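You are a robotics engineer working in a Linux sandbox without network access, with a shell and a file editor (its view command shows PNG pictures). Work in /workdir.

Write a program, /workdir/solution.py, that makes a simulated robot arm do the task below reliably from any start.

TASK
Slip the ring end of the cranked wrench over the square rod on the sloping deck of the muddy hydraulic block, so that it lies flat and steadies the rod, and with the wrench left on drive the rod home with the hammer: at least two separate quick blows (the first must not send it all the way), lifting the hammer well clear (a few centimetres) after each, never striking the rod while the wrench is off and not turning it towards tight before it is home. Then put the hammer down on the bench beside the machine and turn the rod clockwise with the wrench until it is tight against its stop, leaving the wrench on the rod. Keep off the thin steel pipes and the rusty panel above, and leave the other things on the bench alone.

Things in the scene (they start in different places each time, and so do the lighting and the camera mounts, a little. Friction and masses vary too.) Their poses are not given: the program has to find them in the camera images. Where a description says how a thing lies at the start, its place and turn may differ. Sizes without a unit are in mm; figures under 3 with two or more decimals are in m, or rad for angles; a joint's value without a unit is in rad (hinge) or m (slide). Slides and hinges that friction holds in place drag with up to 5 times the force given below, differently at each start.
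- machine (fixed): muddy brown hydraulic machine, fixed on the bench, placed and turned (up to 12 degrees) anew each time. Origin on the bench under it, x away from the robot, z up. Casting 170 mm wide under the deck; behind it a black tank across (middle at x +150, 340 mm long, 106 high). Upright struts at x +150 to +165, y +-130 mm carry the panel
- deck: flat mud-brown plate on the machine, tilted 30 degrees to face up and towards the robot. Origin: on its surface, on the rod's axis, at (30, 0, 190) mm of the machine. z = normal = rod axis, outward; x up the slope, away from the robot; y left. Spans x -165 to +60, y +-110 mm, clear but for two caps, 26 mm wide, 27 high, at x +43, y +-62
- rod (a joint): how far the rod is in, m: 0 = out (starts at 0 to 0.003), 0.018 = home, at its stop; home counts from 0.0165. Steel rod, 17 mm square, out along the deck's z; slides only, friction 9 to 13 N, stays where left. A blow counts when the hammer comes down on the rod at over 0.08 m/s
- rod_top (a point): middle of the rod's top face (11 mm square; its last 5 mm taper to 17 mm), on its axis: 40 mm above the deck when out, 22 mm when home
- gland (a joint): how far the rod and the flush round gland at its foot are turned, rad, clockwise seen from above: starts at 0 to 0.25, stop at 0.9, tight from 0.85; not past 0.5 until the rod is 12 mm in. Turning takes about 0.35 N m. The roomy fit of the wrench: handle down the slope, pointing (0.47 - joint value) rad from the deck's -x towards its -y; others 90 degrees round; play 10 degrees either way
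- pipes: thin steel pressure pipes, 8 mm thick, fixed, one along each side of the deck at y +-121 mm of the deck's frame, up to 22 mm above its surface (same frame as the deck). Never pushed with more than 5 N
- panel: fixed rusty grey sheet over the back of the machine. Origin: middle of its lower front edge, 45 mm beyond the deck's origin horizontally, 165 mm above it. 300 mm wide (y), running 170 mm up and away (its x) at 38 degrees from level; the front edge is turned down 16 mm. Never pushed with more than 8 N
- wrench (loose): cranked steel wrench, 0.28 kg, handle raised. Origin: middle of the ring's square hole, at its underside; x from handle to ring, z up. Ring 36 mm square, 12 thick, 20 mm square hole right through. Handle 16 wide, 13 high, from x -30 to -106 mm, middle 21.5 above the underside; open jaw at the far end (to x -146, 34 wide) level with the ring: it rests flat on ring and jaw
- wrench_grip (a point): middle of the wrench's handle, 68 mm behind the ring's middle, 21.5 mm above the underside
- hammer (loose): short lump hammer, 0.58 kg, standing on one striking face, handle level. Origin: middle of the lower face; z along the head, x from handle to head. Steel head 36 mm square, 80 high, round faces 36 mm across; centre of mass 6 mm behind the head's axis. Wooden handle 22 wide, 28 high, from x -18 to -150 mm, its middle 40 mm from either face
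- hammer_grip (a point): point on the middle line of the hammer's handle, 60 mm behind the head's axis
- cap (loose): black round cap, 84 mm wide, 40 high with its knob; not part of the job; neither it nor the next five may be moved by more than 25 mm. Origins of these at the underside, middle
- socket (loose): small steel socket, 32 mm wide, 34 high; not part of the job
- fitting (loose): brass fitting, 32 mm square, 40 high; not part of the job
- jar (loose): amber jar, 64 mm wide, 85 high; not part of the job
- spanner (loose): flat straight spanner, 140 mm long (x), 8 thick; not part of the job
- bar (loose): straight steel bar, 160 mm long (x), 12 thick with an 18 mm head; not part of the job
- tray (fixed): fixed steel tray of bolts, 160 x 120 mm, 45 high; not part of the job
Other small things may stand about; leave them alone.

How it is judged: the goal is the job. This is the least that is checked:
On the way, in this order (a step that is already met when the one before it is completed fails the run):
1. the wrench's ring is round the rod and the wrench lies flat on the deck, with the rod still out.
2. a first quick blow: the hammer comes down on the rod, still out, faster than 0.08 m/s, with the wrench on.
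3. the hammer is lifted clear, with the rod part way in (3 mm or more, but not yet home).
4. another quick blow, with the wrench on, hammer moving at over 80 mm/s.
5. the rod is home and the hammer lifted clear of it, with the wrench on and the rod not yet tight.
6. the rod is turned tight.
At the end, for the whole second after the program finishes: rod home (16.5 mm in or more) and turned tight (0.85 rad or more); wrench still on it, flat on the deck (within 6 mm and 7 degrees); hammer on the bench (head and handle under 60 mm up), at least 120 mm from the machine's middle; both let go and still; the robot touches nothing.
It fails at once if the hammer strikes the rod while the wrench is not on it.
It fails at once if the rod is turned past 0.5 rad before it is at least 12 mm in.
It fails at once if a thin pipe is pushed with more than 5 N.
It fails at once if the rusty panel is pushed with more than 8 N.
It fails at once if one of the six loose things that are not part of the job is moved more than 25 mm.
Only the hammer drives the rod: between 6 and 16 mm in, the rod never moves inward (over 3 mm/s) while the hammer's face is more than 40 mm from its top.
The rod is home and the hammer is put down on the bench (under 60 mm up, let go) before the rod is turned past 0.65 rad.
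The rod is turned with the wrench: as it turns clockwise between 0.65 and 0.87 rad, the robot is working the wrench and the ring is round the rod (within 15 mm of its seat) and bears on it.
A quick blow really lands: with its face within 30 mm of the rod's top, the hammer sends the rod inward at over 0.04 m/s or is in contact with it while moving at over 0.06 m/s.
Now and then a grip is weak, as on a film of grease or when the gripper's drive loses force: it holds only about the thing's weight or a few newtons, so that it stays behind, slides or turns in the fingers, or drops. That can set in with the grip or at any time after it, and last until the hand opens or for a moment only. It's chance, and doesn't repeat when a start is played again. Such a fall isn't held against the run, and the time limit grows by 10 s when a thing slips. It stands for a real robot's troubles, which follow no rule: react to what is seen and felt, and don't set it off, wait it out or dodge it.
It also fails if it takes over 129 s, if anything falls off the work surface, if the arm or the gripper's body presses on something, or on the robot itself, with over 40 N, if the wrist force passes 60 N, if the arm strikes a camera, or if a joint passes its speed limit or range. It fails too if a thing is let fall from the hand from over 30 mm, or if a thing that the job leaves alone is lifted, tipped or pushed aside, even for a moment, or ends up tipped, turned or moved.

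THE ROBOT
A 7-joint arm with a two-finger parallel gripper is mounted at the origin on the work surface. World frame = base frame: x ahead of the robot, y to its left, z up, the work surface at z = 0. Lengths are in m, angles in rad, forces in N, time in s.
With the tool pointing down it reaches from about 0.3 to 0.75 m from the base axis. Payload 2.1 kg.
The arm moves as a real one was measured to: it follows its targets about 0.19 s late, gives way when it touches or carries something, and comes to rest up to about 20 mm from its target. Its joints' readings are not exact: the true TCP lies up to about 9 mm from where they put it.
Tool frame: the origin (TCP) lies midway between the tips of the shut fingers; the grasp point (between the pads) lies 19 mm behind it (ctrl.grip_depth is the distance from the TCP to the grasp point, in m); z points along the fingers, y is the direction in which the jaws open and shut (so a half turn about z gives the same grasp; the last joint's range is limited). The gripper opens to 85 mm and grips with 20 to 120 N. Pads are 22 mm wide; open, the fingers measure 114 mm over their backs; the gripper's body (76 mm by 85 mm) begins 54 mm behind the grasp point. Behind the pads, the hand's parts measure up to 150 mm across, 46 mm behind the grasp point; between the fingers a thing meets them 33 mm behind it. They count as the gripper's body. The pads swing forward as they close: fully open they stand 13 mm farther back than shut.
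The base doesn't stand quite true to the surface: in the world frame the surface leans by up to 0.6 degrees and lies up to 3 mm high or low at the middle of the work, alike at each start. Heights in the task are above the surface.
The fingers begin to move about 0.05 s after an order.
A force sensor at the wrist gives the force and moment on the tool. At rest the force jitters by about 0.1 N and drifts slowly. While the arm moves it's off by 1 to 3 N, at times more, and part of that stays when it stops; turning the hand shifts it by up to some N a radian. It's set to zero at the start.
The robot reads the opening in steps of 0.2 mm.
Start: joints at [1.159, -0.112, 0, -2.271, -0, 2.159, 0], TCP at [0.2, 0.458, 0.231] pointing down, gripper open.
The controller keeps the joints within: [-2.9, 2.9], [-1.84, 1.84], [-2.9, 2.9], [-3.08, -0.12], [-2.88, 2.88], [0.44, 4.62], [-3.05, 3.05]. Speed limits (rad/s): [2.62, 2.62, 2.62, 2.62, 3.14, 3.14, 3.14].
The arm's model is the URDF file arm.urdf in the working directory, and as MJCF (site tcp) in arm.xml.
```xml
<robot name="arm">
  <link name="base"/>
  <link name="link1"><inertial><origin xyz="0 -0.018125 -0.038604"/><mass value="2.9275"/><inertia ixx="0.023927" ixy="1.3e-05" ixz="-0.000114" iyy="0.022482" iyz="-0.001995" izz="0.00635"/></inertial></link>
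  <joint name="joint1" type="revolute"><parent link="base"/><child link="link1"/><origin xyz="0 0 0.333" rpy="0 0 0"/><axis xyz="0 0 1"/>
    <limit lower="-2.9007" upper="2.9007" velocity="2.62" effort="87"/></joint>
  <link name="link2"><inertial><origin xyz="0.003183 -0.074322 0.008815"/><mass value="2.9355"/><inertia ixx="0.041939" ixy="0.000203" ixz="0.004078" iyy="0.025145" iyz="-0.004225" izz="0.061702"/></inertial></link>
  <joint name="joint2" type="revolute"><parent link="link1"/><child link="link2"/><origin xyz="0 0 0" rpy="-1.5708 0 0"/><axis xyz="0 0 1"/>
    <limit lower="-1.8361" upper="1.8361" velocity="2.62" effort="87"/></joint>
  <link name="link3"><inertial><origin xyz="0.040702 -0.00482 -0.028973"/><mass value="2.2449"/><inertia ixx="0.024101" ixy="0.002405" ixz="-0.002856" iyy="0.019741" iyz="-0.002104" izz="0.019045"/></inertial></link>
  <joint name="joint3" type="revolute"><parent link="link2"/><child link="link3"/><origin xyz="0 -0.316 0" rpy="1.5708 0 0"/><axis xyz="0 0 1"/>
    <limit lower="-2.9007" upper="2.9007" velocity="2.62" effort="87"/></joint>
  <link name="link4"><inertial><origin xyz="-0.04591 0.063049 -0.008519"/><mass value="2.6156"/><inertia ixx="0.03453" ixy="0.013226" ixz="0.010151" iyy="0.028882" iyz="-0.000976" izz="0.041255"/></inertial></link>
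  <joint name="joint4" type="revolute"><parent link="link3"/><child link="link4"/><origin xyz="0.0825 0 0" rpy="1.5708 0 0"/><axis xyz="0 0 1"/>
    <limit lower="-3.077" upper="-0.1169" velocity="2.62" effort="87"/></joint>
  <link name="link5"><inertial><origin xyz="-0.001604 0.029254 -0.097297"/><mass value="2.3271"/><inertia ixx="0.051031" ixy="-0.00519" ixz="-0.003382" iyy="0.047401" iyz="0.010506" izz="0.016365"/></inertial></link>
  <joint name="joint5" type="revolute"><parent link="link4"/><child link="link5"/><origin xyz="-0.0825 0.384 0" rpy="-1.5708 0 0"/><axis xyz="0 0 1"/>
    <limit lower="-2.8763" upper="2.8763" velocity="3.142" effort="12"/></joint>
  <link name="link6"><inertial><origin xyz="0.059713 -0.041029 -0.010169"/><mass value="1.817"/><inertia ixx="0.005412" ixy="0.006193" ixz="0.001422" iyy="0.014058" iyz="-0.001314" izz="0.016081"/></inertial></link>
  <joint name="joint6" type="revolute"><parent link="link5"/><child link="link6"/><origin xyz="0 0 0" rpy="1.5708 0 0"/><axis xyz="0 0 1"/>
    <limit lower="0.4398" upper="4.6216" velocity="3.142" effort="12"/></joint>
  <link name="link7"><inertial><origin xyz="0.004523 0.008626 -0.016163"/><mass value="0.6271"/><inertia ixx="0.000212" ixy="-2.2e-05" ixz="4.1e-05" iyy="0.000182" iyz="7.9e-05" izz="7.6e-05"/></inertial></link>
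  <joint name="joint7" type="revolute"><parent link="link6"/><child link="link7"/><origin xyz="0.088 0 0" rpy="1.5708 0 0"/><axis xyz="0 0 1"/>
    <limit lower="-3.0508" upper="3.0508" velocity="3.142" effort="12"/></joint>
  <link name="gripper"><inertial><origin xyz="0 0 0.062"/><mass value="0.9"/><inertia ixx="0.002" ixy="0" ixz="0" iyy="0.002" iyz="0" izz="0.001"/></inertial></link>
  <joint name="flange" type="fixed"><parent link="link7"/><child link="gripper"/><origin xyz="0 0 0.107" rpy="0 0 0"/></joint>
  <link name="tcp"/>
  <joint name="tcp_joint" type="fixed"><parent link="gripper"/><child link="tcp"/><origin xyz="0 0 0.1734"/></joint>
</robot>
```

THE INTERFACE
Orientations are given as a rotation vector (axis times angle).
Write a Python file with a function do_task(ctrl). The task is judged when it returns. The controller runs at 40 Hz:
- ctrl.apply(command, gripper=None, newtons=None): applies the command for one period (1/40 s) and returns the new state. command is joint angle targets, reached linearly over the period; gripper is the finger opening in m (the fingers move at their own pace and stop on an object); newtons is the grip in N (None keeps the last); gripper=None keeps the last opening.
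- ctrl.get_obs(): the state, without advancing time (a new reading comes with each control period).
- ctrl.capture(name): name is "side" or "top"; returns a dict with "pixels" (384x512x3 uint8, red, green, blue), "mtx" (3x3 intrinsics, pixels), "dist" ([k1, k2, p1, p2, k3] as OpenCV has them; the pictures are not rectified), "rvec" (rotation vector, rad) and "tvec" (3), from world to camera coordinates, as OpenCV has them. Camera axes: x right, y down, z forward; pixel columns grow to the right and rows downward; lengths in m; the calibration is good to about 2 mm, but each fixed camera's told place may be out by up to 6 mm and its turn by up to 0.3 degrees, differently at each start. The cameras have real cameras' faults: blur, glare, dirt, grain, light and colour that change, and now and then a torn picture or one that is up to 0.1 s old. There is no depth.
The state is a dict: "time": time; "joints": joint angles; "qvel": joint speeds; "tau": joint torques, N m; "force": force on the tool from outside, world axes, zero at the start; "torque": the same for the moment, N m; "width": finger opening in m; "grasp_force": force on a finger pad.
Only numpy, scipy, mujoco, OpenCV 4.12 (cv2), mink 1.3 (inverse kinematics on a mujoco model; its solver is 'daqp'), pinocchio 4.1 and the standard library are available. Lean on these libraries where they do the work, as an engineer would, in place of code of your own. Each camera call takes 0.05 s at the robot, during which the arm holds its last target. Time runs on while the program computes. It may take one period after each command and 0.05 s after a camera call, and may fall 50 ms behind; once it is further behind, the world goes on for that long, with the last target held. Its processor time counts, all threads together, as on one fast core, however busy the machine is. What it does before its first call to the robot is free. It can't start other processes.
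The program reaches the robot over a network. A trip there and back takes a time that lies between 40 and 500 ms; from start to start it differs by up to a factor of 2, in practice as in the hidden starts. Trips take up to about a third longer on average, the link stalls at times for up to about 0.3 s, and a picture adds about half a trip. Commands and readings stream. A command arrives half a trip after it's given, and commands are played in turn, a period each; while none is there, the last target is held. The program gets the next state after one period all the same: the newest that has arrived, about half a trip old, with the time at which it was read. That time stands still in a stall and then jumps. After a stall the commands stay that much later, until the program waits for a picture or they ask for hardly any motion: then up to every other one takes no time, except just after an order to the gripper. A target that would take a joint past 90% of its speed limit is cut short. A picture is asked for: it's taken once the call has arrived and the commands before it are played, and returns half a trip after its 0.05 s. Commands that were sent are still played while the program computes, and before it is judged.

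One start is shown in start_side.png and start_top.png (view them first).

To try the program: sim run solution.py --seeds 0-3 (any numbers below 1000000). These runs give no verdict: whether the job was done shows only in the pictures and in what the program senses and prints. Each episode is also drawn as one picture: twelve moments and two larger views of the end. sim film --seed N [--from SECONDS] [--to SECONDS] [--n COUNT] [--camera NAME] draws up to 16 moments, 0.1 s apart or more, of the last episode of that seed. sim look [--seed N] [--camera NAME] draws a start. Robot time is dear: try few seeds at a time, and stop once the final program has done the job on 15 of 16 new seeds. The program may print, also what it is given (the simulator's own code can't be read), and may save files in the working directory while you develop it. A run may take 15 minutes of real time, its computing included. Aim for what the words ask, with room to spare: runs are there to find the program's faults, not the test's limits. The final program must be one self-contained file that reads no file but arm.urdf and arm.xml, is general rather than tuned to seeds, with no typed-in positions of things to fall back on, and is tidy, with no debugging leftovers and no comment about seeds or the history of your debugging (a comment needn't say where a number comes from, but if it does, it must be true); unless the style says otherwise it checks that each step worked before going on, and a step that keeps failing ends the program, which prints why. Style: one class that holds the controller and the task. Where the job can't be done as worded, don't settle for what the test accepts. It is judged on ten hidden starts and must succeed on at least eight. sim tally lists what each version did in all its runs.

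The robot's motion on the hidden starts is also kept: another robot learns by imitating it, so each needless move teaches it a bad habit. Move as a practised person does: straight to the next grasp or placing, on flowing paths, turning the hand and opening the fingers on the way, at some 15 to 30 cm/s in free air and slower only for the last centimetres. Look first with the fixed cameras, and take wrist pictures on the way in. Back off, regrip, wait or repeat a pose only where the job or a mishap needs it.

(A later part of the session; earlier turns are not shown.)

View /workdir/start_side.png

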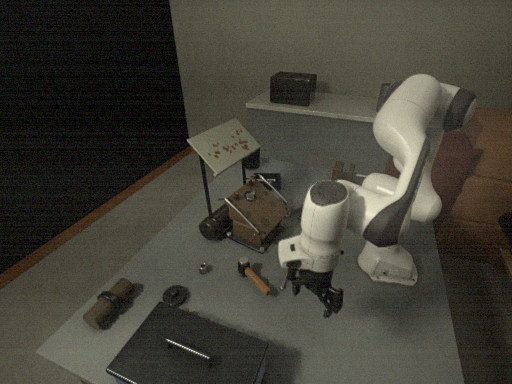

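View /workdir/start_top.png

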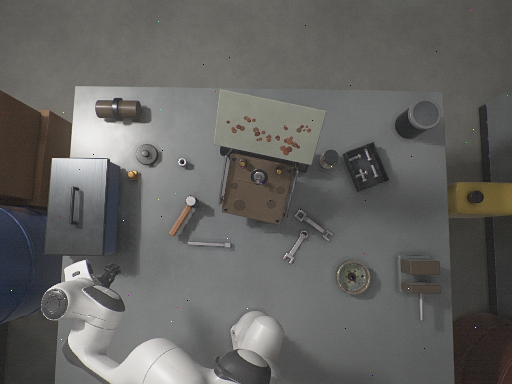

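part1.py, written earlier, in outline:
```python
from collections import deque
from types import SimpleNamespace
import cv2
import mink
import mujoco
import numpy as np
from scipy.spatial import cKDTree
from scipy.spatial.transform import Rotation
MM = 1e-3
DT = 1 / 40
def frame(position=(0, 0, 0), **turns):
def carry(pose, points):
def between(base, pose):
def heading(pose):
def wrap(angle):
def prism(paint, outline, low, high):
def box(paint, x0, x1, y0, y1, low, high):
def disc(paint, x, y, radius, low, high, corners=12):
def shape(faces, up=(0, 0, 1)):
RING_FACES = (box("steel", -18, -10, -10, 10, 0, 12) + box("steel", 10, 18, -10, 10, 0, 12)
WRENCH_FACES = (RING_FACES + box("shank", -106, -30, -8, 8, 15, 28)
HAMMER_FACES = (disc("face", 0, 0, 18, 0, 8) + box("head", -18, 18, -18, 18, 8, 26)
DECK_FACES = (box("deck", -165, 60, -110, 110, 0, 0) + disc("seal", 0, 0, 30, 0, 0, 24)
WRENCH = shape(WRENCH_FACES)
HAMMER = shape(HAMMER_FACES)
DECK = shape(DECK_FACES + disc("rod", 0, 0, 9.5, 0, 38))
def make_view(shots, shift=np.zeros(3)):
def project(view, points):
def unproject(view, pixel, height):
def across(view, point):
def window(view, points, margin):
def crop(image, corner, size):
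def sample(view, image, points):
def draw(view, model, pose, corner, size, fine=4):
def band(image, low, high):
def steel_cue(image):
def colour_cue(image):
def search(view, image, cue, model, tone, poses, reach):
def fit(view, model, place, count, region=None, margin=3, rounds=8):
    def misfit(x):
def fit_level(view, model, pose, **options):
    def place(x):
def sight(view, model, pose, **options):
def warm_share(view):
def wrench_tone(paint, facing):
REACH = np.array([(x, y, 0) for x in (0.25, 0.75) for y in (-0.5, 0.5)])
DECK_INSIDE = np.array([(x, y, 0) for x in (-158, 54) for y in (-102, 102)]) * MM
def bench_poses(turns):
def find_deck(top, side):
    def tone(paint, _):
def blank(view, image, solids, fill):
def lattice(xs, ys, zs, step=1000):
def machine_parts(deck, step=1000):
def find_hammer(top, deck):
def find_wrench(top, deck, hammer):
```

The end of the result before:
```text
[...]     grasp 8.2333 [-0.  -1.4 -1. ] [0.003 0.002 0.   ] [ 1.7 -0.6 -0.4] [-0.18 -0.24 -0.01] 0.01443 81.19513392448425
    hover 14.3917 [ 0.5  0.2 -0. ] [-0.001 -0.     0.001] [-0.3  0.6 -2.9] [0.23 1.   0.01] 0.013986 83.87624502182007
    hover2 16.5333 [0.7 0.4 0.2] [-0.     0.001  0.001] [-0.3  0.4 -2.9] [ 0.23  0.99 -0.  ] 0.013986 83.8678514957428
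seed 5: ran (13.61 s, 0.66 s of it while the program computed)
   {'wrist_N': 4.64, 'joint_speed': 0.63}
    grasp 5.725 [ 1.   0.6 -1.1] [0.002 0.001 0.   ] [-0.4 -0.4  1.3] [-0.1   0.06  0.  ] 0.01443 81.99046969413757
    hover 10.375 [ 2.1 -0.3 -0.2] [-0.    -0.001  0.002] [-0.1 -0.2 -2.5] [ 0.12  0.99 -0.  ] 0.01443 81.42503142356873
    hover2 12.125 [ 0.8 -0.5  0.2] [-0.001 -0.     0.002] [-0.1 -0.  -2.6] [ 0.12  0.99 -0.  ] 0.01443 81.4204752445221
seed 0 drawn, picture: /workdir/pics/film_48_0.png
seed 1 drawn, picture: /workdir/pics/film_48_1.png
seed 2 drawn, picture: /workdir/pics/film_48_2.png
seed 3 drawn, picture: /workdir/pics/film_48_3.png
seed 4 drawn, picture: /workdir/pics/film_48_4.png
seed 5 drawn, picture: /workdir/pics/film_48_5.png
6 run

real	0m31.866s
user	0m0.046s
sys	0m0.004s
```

```bash
cd /workdir; cat > lg.py <<'E'
import sys,pickle,numpy as np
np.set_printoptions(precision=2,suppress=True,linewidth=190)
L=pickle.load(open(f'data/r{sys.argv[1]}.pkl','rb'));a,b=float(sys.argv[2]),float(sys.argv[3]);n=int(sys.argv[4])
D=np.linalg.inv(L['deck']) if len(sys.argv)>5 else np.eye(4)
for i,s in enumerate(L['steps']):
    if a<=s['time']<=b and i%n==0:
        H=s['held'] if len(sys.argv)>5 else np.eye(4)
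        print(i,'%.2f'%s['time'],((D@s['aim']@H)[:3,3]*1e3).round(1),((D@s['tool']@H)[:3,3]*1e3).round(1),'F',(D[:3,:3]@s['force']).round(1),'T',s['tool'][:3,:3].T@s['torque'],'w %.1f g %.0f'%(s['width']*1e3,s['grasp_force']))
E
python lg.py 3 6.3 10 4; python lg.py 4 7.5 14 12
cat > t3.py <<'E'
from part1 import *
import pickle
rows=[]
for s in (0,1,2,4,5):
    L=pickle.load(open(f'data/r{s}.pkl','rb'));row=[]
    for _,_,n in L['notes']:
        for k,name in enumerate(('top','side')):
            v=make_view(n['shots'][k:k+1],n['shifts'][name]);c=project(v,n['w'][:3,3])[0].astype(int)-(28,22)
            im=cv2.resize(crop(v.rgb,c,(56,44))[...,::-1]*1.3,None,fx=8,fy=8,interpolation=cv2.INTER_CUBIC).clip(0,255).astype(np.uint8)
            for p in project(v,carry(n['w'],lattice((-18,18),(-18,18),(12,12)))): cv2.circle(im,np.int32((p-c+.5)*8),2,(0,0,255),-1)
            row.append(im)
    rows.append(np.hstack(row))
cv2.imwrite('a.png',np.vstack(rows))
E
python t3.py
```

View /workdir/a.png

View /workdir/pics/film_48_3.png

```text
160 6.31 [ 422.6 -252.9    7.8] [ 422.6 -253.4   86.2] F [-1.4  0.5 -0.1] T [ 0.08 -0.    0.  ] w 46.0 g 0
164 6.41 [ 422.6 -252.9    7. ] [ 422.9 -254.2   70. ] F [ 1.5  0.9 -0.8] T [ 0.11 -0.01  0.  ] w 46.0 g 0
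168 6.49 [ 422.6 -252.9    7. ] [ 423.1 -254.4   55. ] F [-0.4 -0.6 -0.2] T [ 0.09 -0.02  0.01] w 46.0 g 0
172 6.59 [ 422.6 -252.9    7. ] [ 422.8 -254.3   37.4] F [-0.2  0.   0.8] T [ 0.1  -0.01  0.01] w 46.0 g 0
176 6.67 [ 422.6 -252.9    7. ] [ 422.5 -254.2   25.9] F [ 0.1  1.  -1.3] T [ 0.09 -0.02 -0.  ] w 46.0 g 0
180 6.77 [ 422.6 -252.9    7. ] [ 422.8 -254.4   14.6] F [ 0.4  0.8 -0.6] T [ 0.09 -0.02  0.01] w 46.0 g 0
184 6.87 [ 422.6 -252.9    7. ] [ 423.2 -254.7    8.4] F [-0.1 -0.3 -1.2] T [ 0.1  -0.02  0.  ] w 46.0 g 0
188 6.94 [ 422.6 -252.9    7. ] [ 423.7 -255.     6.9] F [-0.4 -0.3 -0.6] T [ 0.1  -0.01  0.01] w 46.0 g 0
192 7.04 [ 422.6 -252.9    7. ] [ 424.  -255.1    7.1] F [-0.2 -0.7 -0.2] T [ 0.1 -0.   0. ] w 45.5 g 0
196 7.22 [ 422.6 -252.9    7. ] [ 424.1 -255.2    7.1] F [-1.5  0.1 -0.5] T [ 0.01 -0.08  0.01] w 20.2 g 0
200 7.32 [ 422.6 -252.9    7. ] [ 424.9 -255.9    7.5] F [-0.5  0.3  3.9] T [-0.02 -0.24  0.02] w 14.2 g 82
204 7.42 [ 422.6 -252.9    7. ] [ 424.9 -255.9    7.4] F [-0.8  0.1  1.2] T [-0.08 -0.13  0.02] w 14.2 g 82
208 7.51 [ 422.6 -252.9    7.5] [ 425.  -256.     7.4] F [-0.2 -0.4 -2.1] T [ 0.11 -0.03  0.01] w 15.3 g 37
212 7.61 [ 422.6 -252.9   12.7] [ 424.9 -255.9    7.2] F [ 0.  -0.2 -0.1] T [ 0.14 -0.03 -0.  ] w 15.5 g 23
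216 7.67 [ 422.6 -252.9   25.8] [ 424.9 -256.     7.2] F [ 0.1 -0.2 -0.1] T [ 0.18 -0.06  0.01] w 15.5 g 22
220 7.78 [ 422.6 -252.9   46.9] [ 424.9 -255.9    7.2] F [ 0.1 -0.4 -0.1] T [ 0.17 -0.07 -0.  ] w 15.5 g 22
224 7.88 [ 422.6 -252.9   73.9] [ 425.  -255.9    7.2] F [ 0.  -0.3  0. ] T [ 0.17 -0.07  0.01] w 15.5 g 22
228 8.02 [ 422.6 -252.8  103.4] [ 425.  -256.     7.3] F [-1.2 -0.3 -2.7] T [-0.04 -0.07  0.  ] w 15.5 g 22
232 8.12 [ 422.8 -251.1  131.7] [ 425.7 -256.3   11.1] F [-0.4 -1.  -2.6] T [-0.06 -0.02  0.01] w 15.5 g 18
236 8.19 [ 423.7 -244.9  155.5] [ 425.9 -256.5   19.2] F [-1.1 -1.  -2.5] T [-0.03 -0.02  0.01] w 15.5 g 13
240 8.29 [ 425.6 -232.4  172.7] [ 426.6 -256.8   35.8] F [-1.4  0.5  0.4] T [ 0.09 -0.02  0.01] w 4.9 g 0
244 8.40 [ 428.4 -213.1  183. ] [ 427.6 -257.3   62.2] F [-1.1 -2.7  0.5] T [ 0.1  -0.02  0.  ] w 0.0 g 0
248 8.50 [ 432.2 -187.4  188.7] [ 427.3 -257.1   91.4] F [ 0.4 -0.6  0.8] T [ 0.06 -0.04  0.  ] w 0.0 g 0
252 8.60 [ 436.7 -156.6  194.2] [ 427.5 -257.   121.2] F [ 0.3 -0.5  1.5] T [0.09 0.02 0.01] w 0.0 g 0
256 8.72 [ 441.7 -122.4  200.3] [ 427.6 -254.   151. ] F [-0.3 -1.7 -0.8] T [ 0.07  0.07 -0.  ] w 0.0 g 0
260 8.82 [446.9 -86.9 206.6] [ 429.4 -244.7  171. ] F [-0.2 -1.4  0.7] T [ 0.05  0.09 -0.  ] w 0.0 g 0
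264 8.91 [452.  -52.3 212.8] [ 432.  -229.9  183.6] F [ 0.9 -2.8 -0.5] T [-0.02  0.07  0.  ] w 0.0 g 0
268 9.01 [456.6 -20.7 218.5] [ 434.5 -206.2  191.5] F [ 1.9 -2.4 -0.6] T [-0.06  0.05  0.  ] w 0.0 g 0
272 9.07 [460.6   6.  223.2] [ 437.8 -187.6  195.1] F [ 1.5  0.6 -0.5] T [-0.12 -0.01  0.01] w 0.0 g 0
276 9.18 [463.6  26.6 226.9] [ 442.9 -155.4  200.7] F [ 1.4 -2.   2.1] T [-0.15 -0.1   0.  ] w 0.0 g 0
280 9.31 [465.6  40.5 229.4] [ 449.7 -107.8  209.9] F [-1.8 -3.8  2. ] T [-0.16 -0.27  0.01] w 0.0 g 0
284 9.37 [467.4  47.9 229.5] [453.7 -77.7 215.7] F [-1.6  0.8  0.6] T [-0.13 -0.35  0.01] w 0.0 g 0
288 9.46 [471.4  50.4 223.6] [456.8 -54.1 220.1] F [-0.6 -1.   0.9] T [-0.05 -0.45  0.02] w 0.0 g 0
292 9.57 [476.9  50.7 214.2] [460.7 -22.9 225.8] F [ 0.4 -2.1  2.8] T [ 0.03 -0.54  0.01] w 0.0 g 0
296 9.67 [481.   50.9 207. ] [464.4   5.8 230.7] F [ 0.  -0.4  1.1] T [ 0.15 -0.57  0.01] w 0.0 g 0
300 9.78 [482.1  50.9 205.2] [467.3  27.9 234.4] F [-0.5  1.2  0.9] T [ 0.24 -0.58  0.01] w 0.0 g 0
304 9.88 [482.1  50.9 205.2] [469.   41.5 236.7] F [ 0.1  0.3 -0.1] T [ 0.29 -0.59  0.02] w 0.0 g 0
204 7.52 [ 565.7 -393.5    7. ] [ 564.6 -393.8   40.6] F [-0.3 -0.9  0. ] T [ 0.02 -0.1   0.01] w 46.0 g 0
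216 7.78 [ 565.7 -393.5    7. ] [ 564.5 -393.7    8.2] F [ 1.  -1.  -0.4] T [ 0.02 -0.09 -0.  ] w 46.0 g 0
228 8.11 [ 565.7 -393.5    7. ] [ 565.4 -394.4    5.6] F [ 0.4 -0.1 -0.1] T [ 0.03 -0.08  0.  ] w 30.2 g 0
240 8.43 [ 565.7 -393.5    9.2] [ 565.9 -395.1    5.9] F [0.6 0.2 0.7] T [0.02 0.02 0.  ] w 14.4 g 82
252 8.72 [ 565.7 -393.5   59.9] [ 565.9 -395.     5.8] F [0.4 0.2 0.8] T [0.02 0.01 0.  ] w 14.4 g 82
264 9.03 [ 565.4 -391.8  145.5] [ 566.4 -395.4    6.9] F [ 0.6 -0.1 -4.2] T [ 0.05 -0.08 -0.  ] w 14.4 g 81
276 9.33 [ 562.4 -369.1  189.4] [ 567.9 -396.5   58. ] F [ 1.3  0.1 -2.3] T [ 0.04 -0.09 -0.  ] w 14.4 g 81
288 9.63 [ 554.7 -310.9  212.9] [ 567.3 -395.3  147.1] F [ 1.3 -0.2 -0.6] T [ 0.07 -0.13 -0.  ] w 14.4 g 81
300 9.95 [ 542.8 -221.9  236.3] [ 564.8 -372.2  186. ] F [-0.1 -2.6 -2.4] T [ 0.11 -0.12  0.  ] w 14.4 g 81
312 10.22 [ 529.2 -119.7  242. ] [ 560.3 -322.1  207. ] F [ 1.2  1.5 -1.5] T [ 0.18 -0.08  0.  ] w 14.4 g 81
324 10.53 [516.7 -26.2 235.2] [ 548.6 -228.2  236.1] F [-0.5 -1.7 -3.5] T [ 0.38 -0.06 -0.  ] w 15.5 g 23
336 10.82 [508.   39.5 230.8] [ 534.  -127.2  242.5] F [ 0.4 -1.  -4.5] T [ 0.58 -0.2  -0.  ] w 14.0 g 84
348 11.01 [504.   69.3 230.7] [524.7 -67.6 238.2] F [-0.8  1.9 -2. ] T [ 0.68 -0.35  0.  ] w 14.0 g 84
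360 11.43 [513.4  71.6 213.3] [509.6  36.3 230.4] F [-0.6  1.6 -3.9] T [ 0.66 -0.74  0.02] w 14.0 g 84
372 11.72 [518.3  70.7 204.8] [505.   68.6 230.5] F [-0.3  1.7 -3.2] T [ 0.49 -0.91  0.03] w 14.0 g 84
```

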